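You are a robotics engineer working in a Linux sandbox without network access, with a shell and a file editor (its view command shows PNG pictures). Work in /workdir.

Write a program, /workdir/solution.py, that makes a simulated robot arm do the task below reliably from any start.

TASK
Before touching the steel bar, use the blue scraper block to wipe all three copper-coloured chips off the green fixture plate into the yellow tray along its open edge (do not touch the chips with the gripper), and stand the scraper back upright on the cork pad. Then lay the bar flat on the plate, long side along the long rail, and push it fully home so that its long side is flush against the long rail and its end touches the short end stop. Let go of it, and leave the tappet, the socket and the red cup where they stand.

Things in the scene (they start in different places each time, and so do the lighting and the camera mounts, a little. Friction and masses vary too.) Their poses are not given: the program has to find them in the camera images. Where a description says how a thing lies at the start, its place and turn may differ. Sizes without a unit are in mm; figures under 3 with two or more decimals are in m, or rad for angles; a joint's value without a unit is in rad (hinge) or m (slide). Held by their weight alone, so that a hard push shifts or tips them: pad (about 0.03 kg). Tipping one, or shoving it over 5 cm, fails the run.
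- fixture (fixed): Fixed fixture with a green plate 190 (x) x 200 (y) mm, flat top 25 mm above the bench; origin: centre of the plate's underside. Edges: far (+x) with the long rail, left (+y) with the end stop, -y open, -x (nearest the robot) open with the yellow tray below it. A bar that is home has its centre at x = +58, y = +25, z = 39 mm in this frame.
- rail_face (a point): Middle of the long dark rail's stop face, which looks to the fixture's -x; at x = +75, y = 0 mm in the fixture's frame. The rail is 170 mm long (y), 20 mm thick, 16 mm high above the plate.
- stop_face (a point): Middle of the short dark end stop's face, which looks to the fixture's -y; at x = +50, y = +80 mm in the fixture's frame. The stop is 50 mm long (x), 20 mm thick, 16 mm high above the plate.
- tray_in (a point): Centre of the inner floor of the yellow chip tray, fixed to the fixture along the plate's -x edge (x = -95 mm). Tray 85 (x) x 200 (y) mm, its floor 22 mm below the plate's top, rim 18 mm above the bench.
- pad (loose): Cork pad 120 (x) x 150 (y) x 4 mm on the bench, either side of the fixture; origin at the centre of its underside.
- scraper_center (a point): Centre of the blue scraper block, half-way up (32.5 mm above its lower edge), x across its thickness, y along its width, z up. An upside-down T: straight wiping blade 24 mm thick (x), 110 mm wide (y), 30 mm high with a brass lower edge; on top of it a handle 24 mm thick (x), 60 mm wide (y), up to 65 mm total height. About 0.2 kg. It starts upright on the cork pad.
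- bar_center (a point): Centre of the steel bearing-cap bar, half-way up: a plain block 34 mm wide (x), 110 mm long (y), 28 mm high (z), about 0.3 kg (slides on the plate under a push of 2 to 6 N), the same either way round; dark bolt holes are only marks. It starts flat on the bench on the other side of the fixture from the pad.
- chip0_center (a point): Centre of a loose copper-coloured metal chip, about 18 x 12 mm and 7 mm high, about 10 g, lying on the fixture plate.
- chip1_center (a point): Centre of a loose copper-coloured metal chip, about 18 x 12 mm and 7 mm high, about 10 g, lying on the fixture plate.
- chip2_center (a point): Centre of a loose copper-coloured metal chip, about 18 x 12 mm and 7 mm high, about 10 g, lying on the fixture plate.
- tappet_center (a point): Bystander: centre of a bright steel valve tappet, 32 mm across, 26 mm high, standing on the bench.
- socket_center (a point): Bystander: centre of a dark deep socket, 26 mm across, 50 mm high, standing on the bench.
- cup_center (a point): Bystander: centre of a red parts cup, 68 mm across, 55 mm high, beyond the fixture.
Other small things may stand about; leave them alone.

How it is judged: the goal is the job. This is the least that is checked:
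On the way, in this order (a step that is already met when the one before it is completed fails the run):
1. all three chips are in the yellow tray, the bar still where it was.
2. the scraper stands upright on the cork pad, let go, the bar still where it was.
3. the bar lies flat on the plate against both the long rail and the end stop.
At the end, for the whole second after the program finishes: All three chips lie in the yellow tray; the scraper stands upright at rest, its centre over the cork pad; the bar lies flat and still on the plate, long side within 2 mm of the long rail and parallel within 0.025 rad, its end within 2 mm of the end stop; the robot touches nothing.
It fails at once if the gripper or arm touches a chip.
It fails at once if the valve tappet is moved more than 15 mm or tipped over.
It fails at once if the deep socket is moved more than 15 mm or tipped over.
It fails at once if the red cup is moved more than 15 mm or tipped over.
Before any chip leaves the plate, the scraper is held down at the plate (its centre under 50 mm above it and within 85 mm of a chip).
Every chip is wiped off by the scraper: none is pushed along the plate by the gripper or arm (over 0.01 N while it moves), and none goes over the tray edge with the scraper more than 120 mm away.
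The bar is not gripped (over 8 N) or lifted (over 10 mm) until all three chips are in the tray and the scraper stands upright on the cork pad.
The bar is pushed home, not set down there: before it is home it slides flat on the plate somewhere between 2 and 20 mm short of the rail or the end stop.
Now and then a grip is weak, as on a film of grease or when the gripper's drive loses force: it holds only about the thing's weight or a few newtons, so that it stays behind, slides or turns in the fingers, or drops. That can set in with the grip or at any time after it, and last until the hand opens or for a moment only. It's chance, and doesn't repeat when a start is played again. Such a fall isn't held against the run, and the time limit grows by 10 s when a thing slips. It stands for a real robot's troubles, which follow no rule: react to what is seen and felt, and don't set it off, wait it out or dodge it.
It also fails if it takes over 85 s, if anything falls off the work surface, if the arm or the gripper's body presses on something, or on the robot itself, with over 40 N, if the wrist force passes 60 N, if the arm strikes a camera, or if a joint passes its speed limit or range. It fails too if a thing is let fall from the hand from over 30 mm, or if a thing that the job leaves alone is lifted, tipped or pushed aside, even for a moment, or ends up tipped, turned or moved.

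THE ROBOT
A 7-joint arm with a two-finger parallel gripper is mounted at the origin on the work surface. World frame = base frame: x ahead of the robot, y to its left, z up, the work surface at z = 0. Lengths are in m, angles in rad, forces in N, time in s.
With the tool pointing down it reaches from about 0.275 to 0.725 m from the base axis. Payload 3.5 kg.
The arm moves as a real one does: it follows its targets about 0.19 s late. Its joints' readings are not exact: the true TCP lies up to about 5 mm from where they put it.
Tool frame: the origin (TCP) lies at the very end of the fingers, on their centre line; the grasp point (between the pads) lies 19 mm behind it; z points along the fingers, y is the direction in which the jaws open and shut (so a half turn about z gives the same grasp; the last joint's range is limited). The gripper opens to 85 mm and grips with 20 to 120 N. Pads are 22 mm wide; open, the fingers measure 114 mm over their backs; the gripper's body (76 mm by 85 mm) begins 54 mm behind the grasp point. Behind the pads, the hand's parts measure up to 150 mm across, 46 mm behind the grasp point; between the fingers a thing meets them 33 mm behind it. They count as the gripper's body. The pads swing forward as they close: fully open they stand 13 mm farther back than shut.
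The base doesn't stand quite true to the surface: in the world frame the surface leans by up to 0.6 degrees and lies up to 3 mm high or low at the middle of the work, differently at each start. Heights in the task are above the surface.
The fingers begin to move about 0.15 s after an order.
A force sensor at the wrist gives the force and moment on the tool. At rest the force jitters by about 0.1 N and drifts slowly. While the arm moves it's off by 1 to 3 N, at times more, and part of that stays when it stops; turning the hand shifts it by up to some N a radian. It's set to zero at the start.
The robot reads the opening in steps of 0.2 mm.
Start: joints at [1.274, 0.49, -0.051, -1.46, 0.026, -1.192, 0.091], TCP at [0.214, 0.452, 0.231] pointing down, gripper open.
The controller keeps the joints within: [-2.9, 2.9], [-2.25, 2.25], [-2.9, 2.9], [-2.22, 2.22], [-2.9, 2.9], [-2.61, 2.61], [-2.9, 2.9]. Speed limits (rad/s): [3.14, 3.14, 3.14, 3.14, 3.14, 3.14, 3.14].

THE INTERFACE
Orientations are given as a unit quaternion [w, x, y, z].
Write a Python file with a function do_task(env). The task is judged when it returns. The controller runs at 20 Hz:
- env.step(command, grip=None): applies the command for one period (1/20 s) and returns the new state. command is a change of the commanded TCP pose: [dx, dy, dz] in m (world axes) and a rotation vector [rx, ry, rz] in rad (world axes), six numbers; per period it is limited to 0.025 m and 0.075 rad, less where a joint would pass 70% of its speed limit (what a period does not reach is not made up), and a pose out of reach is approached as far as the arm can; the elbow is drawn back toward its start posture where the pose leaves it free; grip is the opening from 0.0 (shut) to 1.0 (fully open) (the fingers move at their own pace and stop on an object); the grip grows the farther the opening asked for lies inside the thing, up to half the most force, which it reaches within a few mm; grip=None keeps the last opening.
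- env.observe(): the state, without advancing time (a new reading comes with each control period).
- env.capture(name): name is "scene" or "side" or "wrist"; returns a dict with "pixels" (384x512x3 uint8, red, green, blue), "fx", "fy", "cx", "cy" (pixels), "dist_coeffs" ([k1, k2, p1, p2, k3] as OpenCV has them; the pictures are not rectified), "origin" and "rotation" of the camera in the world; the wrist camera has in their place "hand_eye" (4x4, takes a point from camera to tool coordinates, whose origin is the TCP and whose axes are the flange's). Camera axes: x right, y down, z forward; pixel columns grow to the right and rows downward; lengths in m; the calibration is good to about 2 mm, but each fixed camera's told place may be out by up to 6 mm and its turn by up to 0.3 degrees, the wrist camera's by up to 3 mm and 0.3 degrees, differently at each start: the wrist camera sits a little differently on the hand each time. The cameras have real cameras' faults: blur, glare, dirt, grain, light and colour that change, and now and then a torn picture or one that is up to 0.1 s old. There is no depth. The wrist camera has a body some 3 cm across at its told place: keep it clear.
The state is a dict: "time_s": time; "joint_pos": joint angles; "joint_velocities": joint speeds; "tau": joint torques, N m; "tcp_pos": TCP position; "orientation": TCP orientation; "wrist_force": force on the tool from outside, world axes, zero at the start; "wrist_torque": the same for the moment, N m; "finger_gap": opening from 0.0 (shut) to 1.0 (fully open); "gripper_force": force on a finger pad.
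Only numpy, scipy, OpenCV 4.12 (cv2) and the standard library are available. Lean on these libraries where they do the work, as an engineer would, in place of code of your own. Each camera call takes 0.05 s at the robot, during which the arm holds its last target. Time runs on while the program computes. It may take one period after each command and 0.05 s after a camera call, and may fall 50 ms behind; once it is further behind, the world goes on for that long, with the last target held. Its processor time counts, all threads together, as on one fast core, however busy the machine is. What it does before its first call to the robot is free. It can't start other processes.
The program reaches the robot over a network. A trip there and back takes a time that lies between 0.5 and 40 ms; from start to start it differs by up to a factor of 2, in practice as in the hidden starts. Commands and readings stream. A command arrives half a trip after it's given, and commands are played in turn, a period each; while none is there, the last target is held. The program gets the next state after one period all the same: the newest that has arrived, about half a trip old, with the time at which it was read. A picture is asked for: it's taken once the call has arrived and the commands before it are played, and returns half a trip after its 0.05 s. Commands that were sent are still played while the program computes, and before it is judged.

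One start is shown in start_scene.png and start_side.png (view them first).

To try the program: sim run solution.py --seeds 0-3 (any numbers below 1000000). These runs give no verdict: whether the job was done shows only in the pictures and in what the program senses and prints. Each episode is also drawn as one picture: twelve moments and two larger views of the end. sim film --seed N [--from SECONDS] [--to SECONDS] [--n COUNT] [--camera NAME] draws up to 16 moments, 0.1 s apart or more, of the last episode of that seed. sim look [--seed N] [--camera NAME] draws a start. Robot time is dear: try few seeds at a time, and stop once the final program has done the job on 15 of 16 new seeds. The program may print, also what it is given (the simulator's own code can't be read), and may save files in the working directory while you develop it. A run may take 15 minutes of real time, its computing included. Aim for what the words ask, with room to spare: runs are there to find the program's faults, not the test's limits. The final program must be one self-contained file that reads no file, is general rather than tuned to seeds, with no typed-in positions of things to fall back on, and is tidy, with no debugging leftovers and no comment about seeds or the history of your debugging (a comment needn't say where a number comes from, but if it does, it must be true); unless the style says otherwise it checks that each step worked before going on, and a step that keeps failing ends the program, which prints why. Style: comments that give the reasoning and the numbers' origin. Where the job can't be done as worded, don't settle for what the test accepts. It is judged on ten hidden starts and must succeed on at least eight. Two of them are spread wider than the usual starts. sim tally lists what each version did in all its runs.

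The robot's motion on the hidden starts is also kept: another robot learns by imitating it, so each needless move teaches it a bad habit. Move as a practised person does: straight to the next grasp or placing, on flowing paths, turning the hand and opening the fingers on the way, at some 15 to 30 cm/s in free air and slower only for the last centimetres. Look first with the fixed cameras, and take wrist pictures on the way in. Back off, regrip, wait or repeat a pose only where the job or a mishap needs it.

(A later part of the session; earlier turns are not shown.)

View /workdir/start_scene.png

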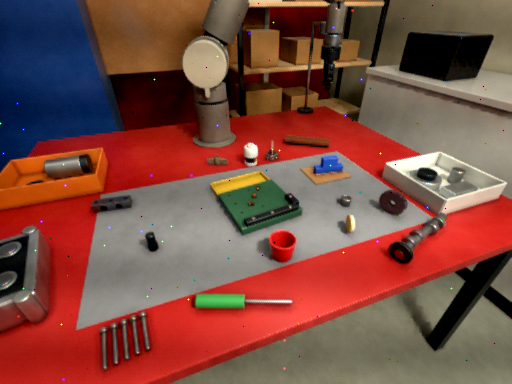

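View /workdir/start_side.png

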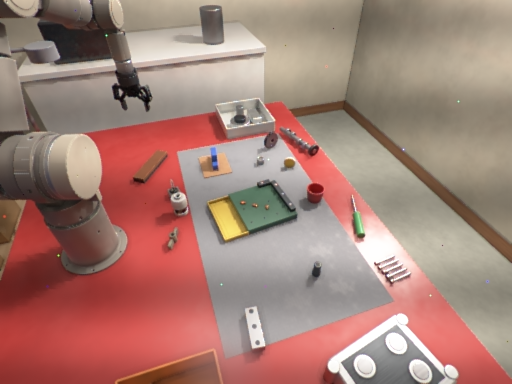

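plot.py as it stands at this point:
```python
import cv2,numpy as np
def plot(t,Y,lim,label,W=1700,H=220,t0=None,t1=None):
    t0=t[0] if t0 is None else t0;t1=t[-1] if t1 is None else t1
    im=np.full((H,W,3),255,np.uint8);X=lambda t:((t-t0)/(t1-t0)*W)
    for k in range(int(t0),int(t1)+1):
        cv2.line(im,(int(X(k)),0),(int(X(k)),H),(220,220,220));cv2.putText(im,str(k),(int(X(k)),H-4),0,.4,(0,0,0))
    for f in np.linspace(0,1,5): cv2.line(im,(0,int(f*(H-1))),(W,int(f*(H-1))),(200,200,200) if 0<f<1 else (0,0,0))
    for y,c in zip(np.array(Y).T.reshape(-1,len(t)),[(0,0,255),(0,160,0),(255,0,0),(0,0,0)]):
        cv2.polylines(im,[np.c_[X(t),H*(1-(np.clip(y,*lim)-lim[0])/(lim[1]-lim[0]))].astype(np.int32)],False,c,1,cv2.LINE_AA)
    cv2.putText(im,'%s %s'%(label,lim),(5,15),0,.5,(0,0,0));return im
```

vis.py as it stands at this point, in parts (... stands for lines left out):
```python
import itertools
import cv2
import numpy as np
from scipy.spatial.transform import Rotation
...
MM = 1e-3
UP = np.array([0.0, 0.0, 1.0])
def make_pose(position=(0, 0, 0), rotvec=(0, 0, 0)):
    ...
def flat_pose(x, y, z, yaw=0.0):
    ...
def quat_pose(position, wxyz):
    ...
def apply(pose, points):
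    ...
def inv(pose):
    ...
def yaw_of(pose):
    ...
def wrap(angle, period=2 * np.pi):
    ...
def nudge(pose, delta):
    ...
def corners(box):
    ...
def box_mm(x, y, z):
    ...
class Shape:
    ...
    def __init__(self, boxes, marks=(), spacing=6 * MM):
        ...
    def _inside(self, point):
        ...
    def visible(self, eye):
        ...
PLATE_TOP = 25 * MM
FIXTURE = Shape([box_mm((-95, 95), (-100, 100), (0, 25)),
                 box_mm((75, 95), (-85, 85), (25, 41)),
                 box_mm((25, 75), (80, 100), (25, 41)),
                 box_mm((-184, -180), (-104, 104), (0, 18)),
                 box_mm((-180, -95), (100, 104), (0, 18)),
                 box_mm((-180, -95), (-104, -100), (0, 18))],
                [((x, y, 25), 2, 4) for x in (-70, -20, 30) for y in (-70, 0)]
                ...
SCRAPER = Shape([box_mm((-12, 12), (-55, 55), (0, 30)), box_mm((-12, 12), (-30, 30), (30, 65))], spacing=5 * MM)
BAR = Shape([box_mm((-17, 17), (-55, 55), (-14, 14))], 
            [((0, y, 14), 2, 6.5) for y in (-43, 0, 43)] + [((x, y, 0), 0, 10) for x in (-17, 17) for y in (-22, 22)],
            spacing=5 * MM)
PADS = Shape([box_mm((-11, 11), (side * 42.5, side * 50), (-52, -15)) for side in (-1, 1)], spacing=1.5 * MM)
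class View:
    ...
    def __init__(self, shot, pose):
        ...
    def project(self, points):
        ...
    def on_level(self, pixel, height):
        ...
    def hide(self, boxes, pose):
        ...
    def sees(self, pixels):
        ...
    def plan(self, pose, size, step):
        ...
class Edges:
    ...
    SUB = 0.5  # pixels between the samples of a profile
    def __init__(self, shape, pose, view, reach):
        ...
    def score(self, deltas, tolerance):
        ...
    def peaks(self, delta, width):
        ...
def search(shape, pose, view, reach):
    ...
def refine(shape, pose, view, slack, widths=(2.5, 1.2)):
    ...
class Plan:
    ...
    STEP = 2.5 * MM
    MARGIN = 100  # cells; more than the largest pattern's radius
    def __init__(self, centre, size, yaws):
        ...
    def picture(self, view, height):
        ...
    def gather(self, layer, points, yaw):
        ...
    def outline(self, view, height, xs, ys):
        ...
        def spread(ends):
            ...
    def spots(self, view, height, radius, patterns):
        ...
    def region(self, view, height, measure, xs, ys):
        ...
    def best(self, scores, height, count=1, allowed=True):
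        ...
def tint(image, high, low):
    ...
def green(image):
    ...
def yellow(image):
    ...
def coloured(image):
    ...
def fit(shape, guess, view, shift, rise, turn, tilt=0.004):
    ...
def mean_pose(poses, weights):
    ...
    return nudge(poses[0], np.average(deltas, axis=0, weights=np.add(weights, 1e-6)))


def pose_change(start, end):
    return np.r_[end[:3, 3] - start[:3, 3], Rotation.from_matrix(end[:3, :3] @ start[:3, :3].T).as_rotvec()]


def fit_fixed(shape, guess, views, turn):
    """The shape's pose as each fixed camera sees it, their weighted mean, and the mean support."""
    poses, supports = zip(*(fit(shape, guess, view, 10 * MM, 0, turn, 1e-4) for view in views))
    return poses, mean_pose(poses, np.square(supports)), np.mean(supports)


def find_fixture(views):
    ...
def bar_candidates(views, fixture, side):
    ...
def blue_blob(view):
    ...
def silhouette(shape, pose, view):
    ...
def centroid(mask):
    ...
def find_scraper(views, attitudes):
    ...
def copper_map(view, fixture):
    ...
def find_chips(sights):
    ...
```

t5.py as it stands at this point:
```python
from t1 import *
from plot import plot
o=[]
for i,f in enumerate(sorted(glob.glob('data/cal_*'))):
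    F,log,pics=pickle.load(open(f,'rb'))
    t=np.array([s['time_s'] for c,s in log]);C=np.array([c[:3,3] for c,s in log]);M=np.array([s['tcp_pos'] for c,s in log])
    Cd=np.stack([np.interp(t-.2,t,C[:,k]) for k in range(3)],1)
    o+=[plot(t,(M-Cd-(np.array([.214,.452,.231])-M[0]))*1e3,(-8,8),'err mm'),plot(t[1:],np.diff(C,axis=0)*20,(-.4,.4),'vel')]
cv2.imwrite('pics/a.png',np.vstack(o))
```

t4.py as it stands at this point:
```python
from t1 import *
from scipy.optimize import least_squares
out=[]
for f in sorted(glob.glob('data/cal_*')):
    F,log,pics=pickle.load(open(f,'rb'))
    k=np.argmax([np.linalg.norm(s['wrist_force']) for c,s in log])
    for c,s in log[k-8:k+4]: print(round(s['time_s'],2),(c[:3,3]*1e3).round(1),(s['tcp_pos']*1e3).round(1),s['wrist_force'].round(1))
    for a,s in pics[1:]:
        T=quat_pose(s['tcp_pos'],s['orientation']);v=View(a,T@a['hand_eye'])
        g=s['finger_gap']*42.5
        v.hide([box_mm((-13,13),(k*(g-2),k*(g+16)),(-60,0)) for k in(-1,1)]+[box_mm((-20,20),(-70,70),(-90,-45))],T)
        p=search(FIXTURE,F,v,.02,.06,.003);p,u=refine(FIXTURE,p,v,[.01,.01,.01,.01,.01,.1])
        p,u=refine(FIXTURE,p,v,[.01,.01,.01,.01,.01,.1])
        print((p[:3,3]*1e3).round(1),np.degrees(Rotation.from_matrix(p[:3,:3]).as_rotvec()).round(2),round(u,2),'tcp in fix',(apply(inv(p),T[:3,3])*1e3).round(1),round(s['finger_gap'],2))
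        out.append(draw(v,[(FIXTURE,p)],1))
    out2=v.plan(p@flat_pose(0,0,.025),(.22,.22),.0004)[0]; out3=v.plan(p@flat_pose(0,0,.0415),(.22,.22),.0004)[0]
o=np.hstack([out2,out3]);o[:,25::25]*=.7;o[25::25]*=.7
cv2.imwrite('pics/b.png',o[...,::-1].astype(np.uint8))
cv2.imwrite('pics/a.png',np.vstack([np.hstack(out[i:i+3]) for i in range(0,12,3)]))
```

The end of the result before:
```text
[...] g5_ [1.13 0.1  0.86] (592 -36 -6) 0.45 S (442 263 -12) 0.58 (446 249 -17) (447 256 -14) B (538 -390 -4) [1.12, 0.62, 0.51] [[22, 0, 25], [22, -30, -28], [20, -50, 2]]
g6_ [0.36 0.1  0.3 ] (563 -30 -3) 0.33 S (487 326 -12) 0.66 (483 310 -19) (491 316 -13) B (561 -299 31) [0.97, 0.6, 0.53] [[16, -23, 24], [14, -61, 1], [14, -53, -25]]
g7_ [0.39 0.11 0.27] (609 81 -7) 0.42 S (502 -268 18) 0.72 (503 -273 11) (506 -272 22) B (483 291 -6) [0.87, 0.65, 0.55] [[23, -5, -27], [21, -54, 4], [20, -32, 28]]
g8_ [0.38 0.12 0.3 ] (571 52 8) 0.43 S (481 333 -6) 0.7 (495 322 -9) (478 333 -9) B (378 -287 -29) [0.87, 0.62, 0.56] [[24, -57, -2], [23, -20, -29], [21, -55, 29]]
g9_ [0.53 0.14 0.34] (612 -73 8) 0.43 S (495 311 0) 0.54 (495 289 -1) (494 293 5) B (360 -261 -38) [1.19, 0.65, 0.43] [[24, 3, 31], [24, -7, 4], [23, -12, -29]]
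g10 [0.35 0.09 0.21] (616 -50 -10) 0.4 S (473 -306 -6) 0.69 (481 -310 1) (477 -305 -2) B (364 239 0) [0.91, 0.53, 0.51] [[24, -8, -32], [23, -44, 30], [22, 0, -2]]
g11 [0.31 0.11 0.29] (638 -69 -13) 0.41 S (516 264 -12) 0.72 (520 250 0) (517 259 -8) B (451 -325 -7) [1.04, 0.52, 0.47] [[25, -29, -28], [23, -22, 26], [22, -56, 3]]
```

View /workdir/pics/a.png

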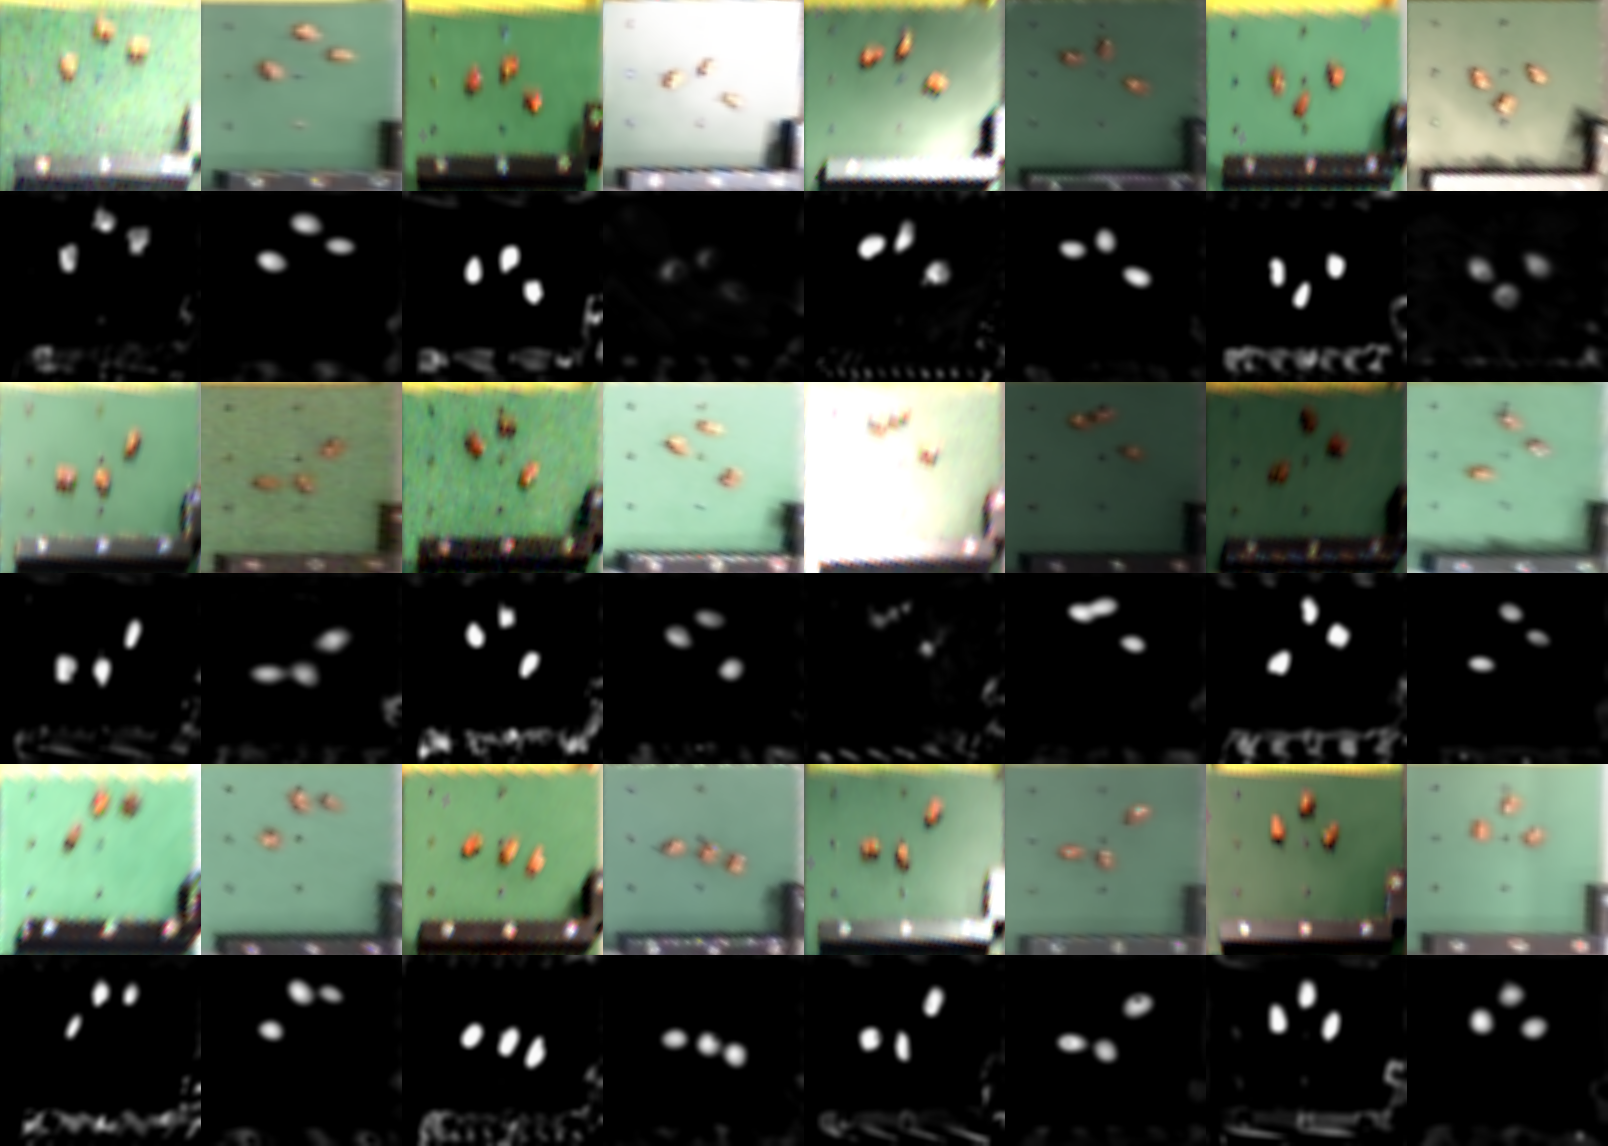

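```bash
cd /workdir; cat > task.py <<'E'


# ---------------------------------------------------------------- the arm

DT = 0.05
LAG = 0.2
START_TARGET = (0.214, 0.452, 0.231)
STROKE = 85 * MM
FREE_SPEED, TURN_SPEED = 0.27, 1.1
TIME_LIMIT = 85


class Mishap(Exception):
    """A step went wrong in a way that looking again and retrying may mend."""


class GiveUp(Exception):
    """The job cannot be finished."""


def hand_down(position, yaw):
    return flat_pose(*position, yaw) @ make_pose(rotvec=(np.pi, 0, 0))


def at_height(pose, z):
    return make_pose((0, 0, z - pose[2, 3])) @ pose


class Arm:
    def __init__(self, env):
        self.env = env
        self.state = env.observe()
        self.target = hand_down(START_TARGET, yaw_of(self.pose))
        self.queue = np.zeros((0, 6))
        self.last = np.zeros(6)
        self.opening = STROKE
        self.width = None
        self.forces = [self.state["wrist_force"]]
        self.hand_eye = None

    @property
    def pose(self):
        return quat_pose(self.state["tcp_pos"], self.state["orientation"])

    @property
    def gap(self):
        return self.state["finger_gap"] * STROKE

    @property
    def goal(self):
        return nudge(self.target, self.queue.sum(0))

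    def force(self, samples=1):
        return np.median(self.forces[-samples:], axis=0)

    def add(self, delta, cruise, ramp):
        profile = np.convolve(np.ones(max(round(cruise / DT), 1)), np.sin(np.linspace(0, np.pi, round(ramp / DT) + 2))[1:-1])
        self.queue = np.pad(self.queue, ((0, max(len(profile) - len(self.queue), 0)), (0, 0)))
        self.queue[:len(profile)] += np.outer(profile / profile.sum(), delta)

    def move(self, pose, speed=FREE_SPEED, ramp=0.6):
        delta = pose_change(self.goal, pose)
        cruise = max(np.linalg.norm(delta[:3]) / speed, np.linalg.norm(delta[3:]) / TURN_SPEED)
        if cruise < ramp:
            cruise = ramp = max(np.sqrt(cruise * ramp), 0.15)
        self.add(delta, cruise, ramp)

    def brake(self):
        self.queue = np.outer(np.linspace(1, 0, 5)[1:-1], self.last)

    def tick(self, extra=(0, 0, 0)):
        step = self.queue[:1].sum(0) + np.r_[extra, 0, 0, 0]
        self.queue, self.last = self.queue[1:], step
        self.target = nudge(self.target, step)
        self.state = self.env.step(step, self.opening / STROKE)
        self.forces.append(self.state["wrist_force"])
        if self.width and self.gap < self.width - 6 * MM:
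            self.width = None
            raise Mishap("it has slipped out of the fingers")

    def run(self, lead=0.0):
        """Play the queued motion until `lead` seconds before its end (after it, if negative)."""
        for _ in range(len(self.queue) - round(lead / DT)):
            self.tick()
            if np.linalg.norm(self.force() - self.force(10)) > 22:
                raise Mishap("bumped into something")

    def lower(self, height, overrun=6 * MM, on_the_way=None):
        """Go down until a touch is felt, expected with the TCP at `height`. Returns whether it was."""
        speed, base = 0.0, self.force(4)
        while self.target[2, 3] > height - overrun - 2 * MM:
            left = self.goal[2, 3] - height
            speed = min(speed + 0.015, float(np.clip(3.0 * (left - 1.5 * MM), 0.010, 0.10)))
            self.tick((0, 0, -speed * DT))
            if self.force()[2] - base[2] > (3.5 if speed < 0.03 else 7):
                self.queue = self.queue[:0]
                self.tick((0, 0, (self.pose[2, 3] - self.target[2, 3]) * 0.8))
                self.unloaded = base
                return True
            if self.pose[2, 3] > height + 2 * MM:
                base = self.force(5)
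            if on_the_way and len(self.queue) == 0:
                height += on_the_way()
                on_the_way = None
        self.unloaded = base
        return False

    def close(self, width):
        self.opening = 0.0
        for count in range(24):
            before = self.gap
            self.tick()
            if count > 3 and before - self.gap < 0.3 * MM and self.state["gripper_force"] > 15:
                break
        if abs(self.gap - width) > 4 * MM or self.state["gripper_force"] <= 15:
            raise Mishap("no firm grip (gap %.0f mm, %.0f N)" % (self.gap / MM, self.state["gripper_force"]))
        self.width = width

    def release(self, opening):
        self.width, self.opening = None, opening
        for _ in range(12):
            self.tick()
            if self.gap > opening - 12 * MM:
                break

    def fixed_views(self, frames=1):
        views = []
        for name in ("scene", "side"):
            shots = [self.env.capture(name) for _ in range(frames)]
            shot = dict(shots[0], pixels=np.median([s["pixels"] for s in shots], axis=0).astype(np.uint8))
            views.append(View(shot, quat_pose(shot["origin"], shot["rotation"])))
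        return views

    def calibrate(self):
        shot = self.env.capture("wrist")
        view = View(shot, shot["hand_eye"])
        view.hide([box_mm((-20, 20), (-70, 70), (-90, -54))], np.eye(4))
        pads, support = fit_pads(view)
        self.hand_eye = inv(pads) @ shot["hand_eye"]

    def look(self):
        """A wrist picture, and the TCP pose from which it was taken."""
        before = self.pose
        shot = self.env.capture("wrist")
        self.state = self.env.observe()
        tool = mean_pose([before, self.pose], [1, 1])
        view = View(shot, tool @ self.hand_eye)
        half = self.gap / 2 / MM
        view.hide([box_mm((-12, 12), (side * (half + 0.5), side * (half + 15)), (-60, 0)) for side in (-1, 1)]
                  + [box_mm((-20, 20), (side * (half + 3), side * 75), (-100, -45)) for side in (-1, 1)]
                  + [box_mm((-38, 38), (-43, 43), (-100, -73))], tool)
        return view, tool


def fit_pads(view):
    pose = search(PADS, make_pose((-2.5 * MM, 0, 0)), view, [3.5 * MM, 3.5 * MM, 3.5 * MM, 0, 0, 0])
    return refine(PADS, pose, view, [3 * MM] * 3 + [1e-5] * 3)


# ---------------------------------------------------------------- the job

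TRAVEL_HEIGHT = 0.135
CARRY_CLEARANCE = 0.07
SCRAPER_GRIP = 35 * MM
BAR_GRIP = 6 * MM
BAR_HOME = flat_pose(0.058, 0.025, 0.039)


def fmt(pose):
    return "%s %s" % ((pose[:3, 3] / MM).round(1), np.degrees(Rotation.from_matrix(pose[:3, :3]).as_euler("xyz")).round(1))


class Job:
    def __init__(self, env):
        self.arm = Arm(env)
        self.held = None

    def say(self, *text):
        print("%5.1f s" % self.arm.state["time_s"], *text)

    def survey(self):
        self.arm.calibrate()
        views = self.arm.fixed_views(3)
        self.fixture_seen, self.fixture, support = find_fixture(views)
        self.chips = find_chips(list(zip(views, self.fixture_seen)))[:, 1:]
        scraper, overlap = find_scraper(views, [flat_pose(0, 0, 4 * MM, yaw) for yaw in np.radians(np.arange(-90, 90, 6))])
        self.scraper = fit_fixed(SCRAPER, scraper, views, 0.15, 20 * MM)[1]
        side = -np.sign(apply(inv(self.fixture), self.scraper[:3, 3])[1])
        self.bars = [pose for _, pose in bar_candidates(views, self.fixture, side)]
        self.say("fixture", fmt(self.fixture), "scraper", fmt(self.scraper), "bar", fmt(self.bars[0]), "chips", (self.chips / MM).round().tolist())

    def hand_turn(self, *places):
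        """+-90 degrees between a thing's yaw and the hand's: the smaller turn that the last joint allows at all places."""
        now = yaw_of(self.arm.goal)

        def cost(turn):
            yaws = [wrap(yaw_of(p) + turn) for p in places]
            twist = max(abs(np.arctan2(p[1, 3], p[0, 3]) - yaw) for p, yaw in zip(places, yaws))
            return abs(yaws[0] - now) + 20 * max(twist - 2.5, 0)
        return min((np.pi / 2, -np.pi / 2), key=cost)

    def travel(self, pose, height, clear, lead=0.25):
        """Up to `height`, turning into the level move once above `clear`, and across to `pose`."""
        arm = self.arm
        if arm.goal[2, 3] < height - 5 * MM:
            arm.move(at_height(arm.goal, height), 0.2, 0.45)
        while arm.target[2, 3] < clear and len(arm.queue):
            arm.run(len(arm.queue) * DT - DT)
        arm.move(pose)
        arm.run(lead)

    def pick(self, shape, pose, height, width, turn):
        arm = self.arm

        def grip(pose, above=0.0):
            return hand_down(pose[:3, 3] + (height + above) * UP, yaw_of(pose) + turn)

        self.travel(at_height(grip(pose), TRAVEL_HEIGHT), TRAVEL_HEIGHT, 0.085, lead=1.0)
        arm.opening = width + 30 * MM
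        arm.run(0.3)
        arm.move(grip(pose, 12 * MM), 0.11, 0.5)
        arm.run(len(arm.queue) * DT - 0.4)
        view, _ = arm.look()
        pose, support = fit(shape, pose, view, 18 * MM, 8 * MM, 0.2)
        self.say("seen", fmt(pose), round(support, 2))
        arm.move(grip(pose, 12 * MM), 0.08, 0.3)
        arm.run(0.3)
        arm.move(grip(pose, 2 * MM), 0.03, 0.3)
        arm.run(-0.05)
        view, _ = arm.look()
        pose, support = fit(shape, pose, view, 4 * MM, 8 * MM, 0.03)
        self.say("seen", fmt(pose), round(support, 2))
        arm.move(grip(pose), 0.03, 0.2)
        arm.close(width)
        self.held = inv(arm.pose) @ flat_pose(*pose[:3, 3], yaw_of(pose))
        self.say("held", fmt(self.held), arm.gap, arm.state["gripper_force"])
        self.held = make_pose((self.held[0, 3], 0, self.held[2, 3])) @ inv(hand_down((0, 0, 0), turn))
        return arm.pose @ self.held

    def in_hand(self, shape, view, tool):
        """How far the held thing has moved in the fingers: it can slide along the pads and turn between them."""
        world, view.pose = view.pose, self.arm.hand_eye
        pose = search(shape, self.held, view, [8 * MM, 0, 20 * MM, 0, 0.15, 0])
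        pose, support = refine(shape, pose, view, [5 * MM, 1 * MM, 5 * MM, 0.003, 0.02, 0.01])
        view.pose = world
        change = pose_change(self.held, pose)
        self.say("in hand", (change[:3] / MM).round(1), np.degrees(change[3:]).round(1), round(support, 2))
        return pose

    def lift(self, shape, bottom):
        arm = self.arm
        height = arm.goal[2, 3] + CARRY_CLEARANCE - bottom
        arm.move(at_height(arm.goal, height), 0.15, 0.45)
        arm.run(0.35)
        self.in_hand(shape, *arm.look())

    def see_fixture(self, shape, shift):
        view, tool = self.arm.look()
        pose = self.in_hand(shape, view, tool)
        view.hide(shape.boxes + np.array([[-1], [1]]) * MM, tool @ pose)
        self.arm.tick()
        fixture, support = fit(FIXTURE, self.fixture, view, shift, shift / 2, 0.02, 0.002)
        self.say("fixture", fmt(fixture), round(support, 2))
        self.fixture = flat_pose(*fixture[:3, 3], yaw_of(fixture))

    def wipe_start(self):
        x = min(self.chips[:, 0].max() + 36 * MM, 57 * MM)
        y = min((self.chips[:, 1].max() + self.chips[:, 1].min()) / 2, 19 * MM)
        return self.fixture @ flat_pose(x, y, PLATE_TOP)

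    def wipe(self):
        arm = self.arm
        start = self.wipe_start() @ inv(self.held)
        self.travel(at_height(start, start[2, 3] + 42 * MM), 0, 0, lead=0.2)

        def correct():
            self.see_fixture(SCRAPER, 16 * MM)
            better = self.wipe_start() @ inv(self.held)
            arm.move(at_height(better, arm.goal[2, 3]), 0.06, 0.2)
            return better[2, 3] - start[2, 3]

        touched = arm.lower(start[2, 3], on_the_way=correct)
        blade = inv(self.fixture) @ arm.pose @ self.held
        self.say("touch", touched, fmt(blade))
        arm.move(make_pose(self.fixture[:3, 0] * (-0.103 - blade[0, 3])) @ arm.goal, 0.10, 0.4)
        arm.add(np.r_[2.5 * MM * UP, 0, 0, 0], 0.1, 0.1)
        while len(arm.queue) > 3:
            excess = arm.force()[2] - arm.unloaded[2] - 4
            arm.tick(UP * np.clip(0.025 * MM * excess, -0.1 * MM, 0.5 * MM))
        arm.move(at_height(arm.goal, arm.goal[2, 3] + CARRY_CLEARANCE - PLATE_TOP), 0.15, 0.45)
        arm.run(0.15)
        views = arm.fixed_views()
        for view in views:
            view.hide(SCRAPER.boxes, arm.pose @ self.held)
        self.say("left", (find_chips(list(zip(views, self.fixture_seen))) / MM).round().tolist())

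    def stand_scraper(self):
        arm = self.arm
        place = self.stand @ inv(self.held)
        self.travel(at_height(place, place[2, 3] + CARRY_CLEARANCE - 4 * MM), 0, 0, lead=0.35)
        touched = arm.lower(place[2, 3])
        self.say("touch", touched, fmt(arm.pose @ self.held))
        arm.release(60 * MM)
        arm.move(at_height(arm.goal, TRAVEL_HEIGHT), 0.2, 0.45)
        arm.run(0.45)
        pose, support = fit(SCRAPER, self.stand, arm.look()[0], 5 * MM, 10 * MM, 0.05)
        self.say("stands", fmt(pose), round(support, 2))

    def push(self, axis, distance, lean=np.zeros(3)):
        """Slide the held bar along a fixture axis until it is stopped, expected after `distance`."""
        arm = self.arm
        direction, start = self.fixture[:3, axis], arm.pose[:3, 3]
        drag = 0.0
        for _ in range(70):
            left = distance - (arm.pose[:3, 3] - start) @ direction
            force = arm.force() - arm.unloaded
            against = -force @ direction
            if left > 2 * MM:
                drag = 0.6 * drag + 0.4 * against
            if against > drag + (8 if left < 2 * MM else 15):
                self.say("pushed", axis, round(left / MM, 1), force.round(1), round(drag, 1))
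                return left
            speed = np.clip(3.0 * (left - 3 * MM), 0.008, 0.025)
            step = direction * speed * DT + UP * np.clip(0.02 * MM * (force[2] - 6), -0.12 * MM, 0.4 * MM)
            step += lean * np.clip(0.02 * MM * (force @ lean + 7), -0.3 * MM, 0.15 * MM)
            arm.tick(step)
            if left < -5 * MM:
                break
        self.say("push failed", axis, left)

    def seat_bar(self):
        arm = self.arm
        home = self.fixture @ BAR_HOME
        self.pick(BAR, self.bars[0], BAR_GRIP, 34 * MM, self.hand_turn(self.bars[0], home))
        self.lift(BAR, 0)
        place = home @ flat_pose(-12 * MM, -12 * MM, 0) @ inv(self.held)
        self.travel(at_height(place, place[2, 3] + 42 * MM), 0, 0, lead=0.25)
        touched = arm.lower(place[2, 3])
        self.see_fixture(BAR, 5 * MM)
        bar = inv(self.fixture @ BAR_HOME) @ arm.pose @ self.held
        self.say("touch", touched, fmt(bar))
        self.push(0, -bar[0, 3])
        bar = inv(self.fixture @ BAR_HOME) @ arm.pose @ self.held
        self.push(1, -bar[1, 3], self.fixture[:3, 0])
        arm.release(56 * MM)
        arm.move(at_height(arm.goal, arm.goal[2, 3] + 0.06), 0.15, 0.45)
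        arm.run(-0.25)
        view, _ = arm.look()
        bar, support = fit(BAR, self.fixture @ BAR_HOME, view, 8 * MM, 3 * MM, 0.05)
        view.hide(BAR.boxes + np.array([[-1], [1]]) * MM, bar)
        fixture, s2 = fit(FIXTURE, self.fixture, view, 5 * MM, 3 * MM, 0.02)
        self.say("final", fmt(inv(fixture @ BAR_HOME) @ bar), round(support, 2), round(s2, 2))

    def run(self):
        self.survey()
        self.stand = self.pick(SCRAPER, self.scraper, SCRAPER_GRIP, 24 * MM, self.hand_turn(self.scraper, self.wipe_start()))
        self.lift(SCRAPER, 4 * MM)
        self.wipe()
        self.stand_scraper()
        self.seat_bar()


def do_task(env):
    try:
        Job(env).run()
    except (Mishap, GiveUp) as reason:
        print("Stopped:", reason)
E
sed -i 's/def fit_fixed(shape, guess, views, turn):/def fit_fixed(shape, guess, views, turn, shift=10 * MM):/; s/fit(shape, guess, view, 10 \* MM, 0, turn, 1e-4)/fit(shape, guess, view, shift, 0, turn, 1e-4)/' vis.py
cat > dev.py <<'E'
import sys,os,pickle,time,hashlib; sys.path.insert(0,'/workdir')
import numpy as np
np.set_printoptions(suppress=True,linewidth=200)
import solution as S
class Rec:
    def __init__(s,env): s.env=env;s.log=[];s.pics=[];s.st=env.observe()
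    def observe(s): s.st=s.env.observe();return s.st
    def step(s,c,g=None):
        s.st=s.env.step(c,g);s.log.append((np.array(c),g,s.st));return s.st
    def capture(s,n):
        b=s.st;a=s.env.capture(n);s.pics.append((n,a,b,s.env.observe()));return a
def do_task(env,run=None):
    r=Rec(env);tag='%d'%os.getpid();print('tag',tag)
    try: (run or S.do_task)(r)
    finally:
        for n in('scene','side'): r.capture(n)
        pickle.dump((r.log,r.pics),open('/workdir/data/run_%s.pkl'%tag,'wb'))
E
cat vis.py task.py > solution.py; sim run dev.py --seeds 1-2
```

```text
seed 1: ran (34.45 s, 0.63 s of it while the program computed)
  peaks (forces smoothed over 0.04 s; joint_speed as a share of its limit): {'wrist_N': 16.87, 'joint_speed': 0.28}
  printed:
    tag 10065
      0.0 s fixture [638.5 -47.6  -0. ] [-0.  -0.  12.8] scraper [ 536.4 -427.8    4. ] [  0.  -0. -14.] bar [498.4 374.5  14. ] [ 0.   0.  -6.6] chips [[-9.0, 31.0], [-37.0, -34.0], [-45.0, -1.0]]
      5.4 s seen [ 529.5 -426.7   -3.5] [ -0.1   0.1 -12.4] 0.4
      6.6 s seen [ 530.2 -425.8   -0.9] [ -0.2   0.2 -11.7] 0.36
      7.0 s held [-0.1  0.6 34. ] [180.    0.1  89.8] 0.023192857142857144 60.00388026237488
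      7.6 s in hand [-0.4 -0.1 -0.9] [-0.  -1.4  0.1] 0.34
      9.8 s in hand [-0.5 -0.1 -1. ] [-0.  -1.3  0.2] 0.29
      9.8 s fixture [631.6 -41.4  -3.1] [ 0.   0.  13.5] 0.29
     11.7 s touch True [27.  -1.7 22. ] [-0.  -0.  -0.1]
     13.7 s left [[114.0, -91.0, -16.0], [78.0, -91.0, 11.0], [49.0, -91.0, 25.0]]
     17.3 s touch True [ 529.5 -425.9   -0.9] [ -0.    0.1 -11.9]
     18.2 s stands [ 530.5 -426.6    2.1] [ -0.    0.1 -11.2] 0.35
     22.0 s seen [490.3 378.7   7.6] [-0.1 -0.  -4.7] 0.58
     23.4 s seen [490.2 379.6   8.7] [-0.1  0.  -4.7] 0.53
     23.9 s held [0.5 0.2 6.6] [-180.   -0.   90.] 0.031937704918032786 62.1609091758728
     24.5 s in hand [ 0.6  0.1 -0.2] [ 0.  -0.1 -0.1] 0.51
     28.6 s in hand [-1.9  0.1 -3.5] [ 0.  -9.7  0.1] 0.56
     28.6 s fixture [632.2 -42.6  -2.4] [-0.   0.1 13.9] 0.28
     28.6 s touch True [-11.9 -11.3  -4.6] [-0.1 -0.1 -0.5]
     29.8 s pushed 0 -0.5 [-10.3  -0.2   9.7] 0.8
     31.6 s push failed 1 -0.005294640861427955
     33.0 s final [ 0.8 -0.9 -3.5] [ 0.  -0.4 -0.8] 0.59 0.32
seed 2: ran (33.22 s, 0.61 s of it while the program computed)
  peaks (forces smoothed over 0.04 s; joint_speed as a share of its limit): {'wrist_N': 26.27, 'joint_speed': 0.32}
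  printed:
    tag 10067
      0.0 s fixture [570.6 -83.9  -0. ] [ -0.   -0.  -11.5] scraper [ 464.4 -374.3    4. ] [-0.   0.   1.1] bar [357.4 377.5  14. ] [  0.    0.  -10.1] chips [[-15.0, -33.0], [-30.0, 3.0], [8.0, 28.0]]
      5.1 s seen [ 454.7 -378.4  -10.7] [-0.  0.  1.] 0.35
      6.3 s seen [ 454.2 -377.1   -6.6] [-0.   0.1  0.6] 0.33
      6.7 s held [ 0.1  1.1 33.8] [179.9   0.1  89.9] 0.023192857142857144 61.565773487091064
      7.3 s in hand [ 0.9 -0.2 -2.8] [-0.   1.5  0.1] 0.31
      9.2 s in hand [ 0.4 -0.  -3.4] [-0.   0.7  0. ] 0.39
      9.2 s fixture [563.1 -84.2  -4.4] [ -0.    0.  -11.4] 0.38
     11.2 s touch True [44.2 -2.7 20.6] [-0.  -0.1 -0.1]
     13.4 s left [[93.0, 32.0, 94.0], [72.0, 69.0, -67.0], [46.0, 66.0, 95.0]]
     16.9 s touch True [ 453.  -377.4   -7.1] [0.  0.1 0.5]
     17.9 s stands [ 452.9 -377.9   -1. ] [ 0.2  0.1 -0. ] 0.34
     21.4 s seen [353.2 371.    5.5] [-0.2  0.  -9.5] 0.52
     22.9 s seen [352.5 373.1   8. ] [-0.2  0.  -9.5] 0.46
     23.4 s held [ 0.6 -0.2  6.1] [180.   -0.   89.9] 0.03212781030444965 61.55873894691467
     23.9 s in hand [-2.2 -0.  -2.2] [ 0.  -8.1  0.1] 0.49
     28.5 s in hand [-0.7 -0.1 -5.9] [ 0.  -9.5  0.1] 0.62
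     28.5 s fixture [562.7 -85.   -4.2] [ -0.    0.1 -11.2] 0.38
     28.5 s touch True [-11.3 -11.6  -5. ] [-0.  -0.1 -0.2]
     29.6 s pushed 0 -0.3 [-8.2  2.7 10.1] 0.0
     31.4 s pushed 1 1.9 [-11.8 -20.9   4.7] 14.4
    Stopped: bumped into something
seed 1 drawn, picture: /workdir/pics/film_17_1.png
seed 2 drawn, picture: /workdir/pics/film_17_2.png
2 run
```

```bash
cd /workdir; cat > show.py <<'E'
import sys,pickle,cv2,numpy as np
from plot import plot
log,pics=pickle.load(open('data/run_%s.pkl'%sys.argv[1],'rb'))
t=np.array([s['time_s'] for c,g,s in log]);M=np.array([s['tcp_pos'] for c,g,s in log]);F=np.array([s['wrist_force'] for c,g,s in log])
C=np.cumsum([c[:3] for c,g,s in log],0)+(.214,.452,.231)
Cd=np.stack([np.interp(t-.2,t,C[:,k]) for k in range(3)],1)
k=dict(t0=float(sys.argv[2]),t1=float(sys.argv[3])) if len(sys.argv)>2 else {}
v=np.diff(M,axis=0)/np.diff(t)[:,None]
o=[plot(t[1:],np.c_[v,np.linalg.norm(v,axis=1)],(-.35,.35),'vel',**k),plot(t,M[:,2:]*1e3,(0,160),'z',**k),plot(t,(M-Cd)*1e3,(-8,8),'err',**k),plot(t,F,(-20,20),'F',**k),
plot(t,np.array([s['wrist_torque'] for c,g,s in log]),(-2,2),'T',**k),
plot(t,np.array([(s['finger_gap']*85,s['gripper_force']) for c,g,s in log]),(0,80),'gap,grip',**k)]
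cv2.imwrite('pics/a.png',np.vstack(o))
ims=[]
for n,a,b,c in pics[7:]:
    im=a['pixels'][...,::-1].copy();cv2.putText(im,'%.1f'%c['time_s'],(5,20),0,.7,(255,0,255),2);ims.append(im)
ims=ims[-24:]
while len(ims)%4: ims.append(0*ims[0])
cv2.imwrite('pics/b.png',np.vstack([np.hstack(ims[i:i+4]) for i in range(0,len(ims),4)]))
E
python3 show.py 10067
```

View /workdir/pics/a.png

View /workdir/pics/b.png

View /workdir/pics/film_17_1.png

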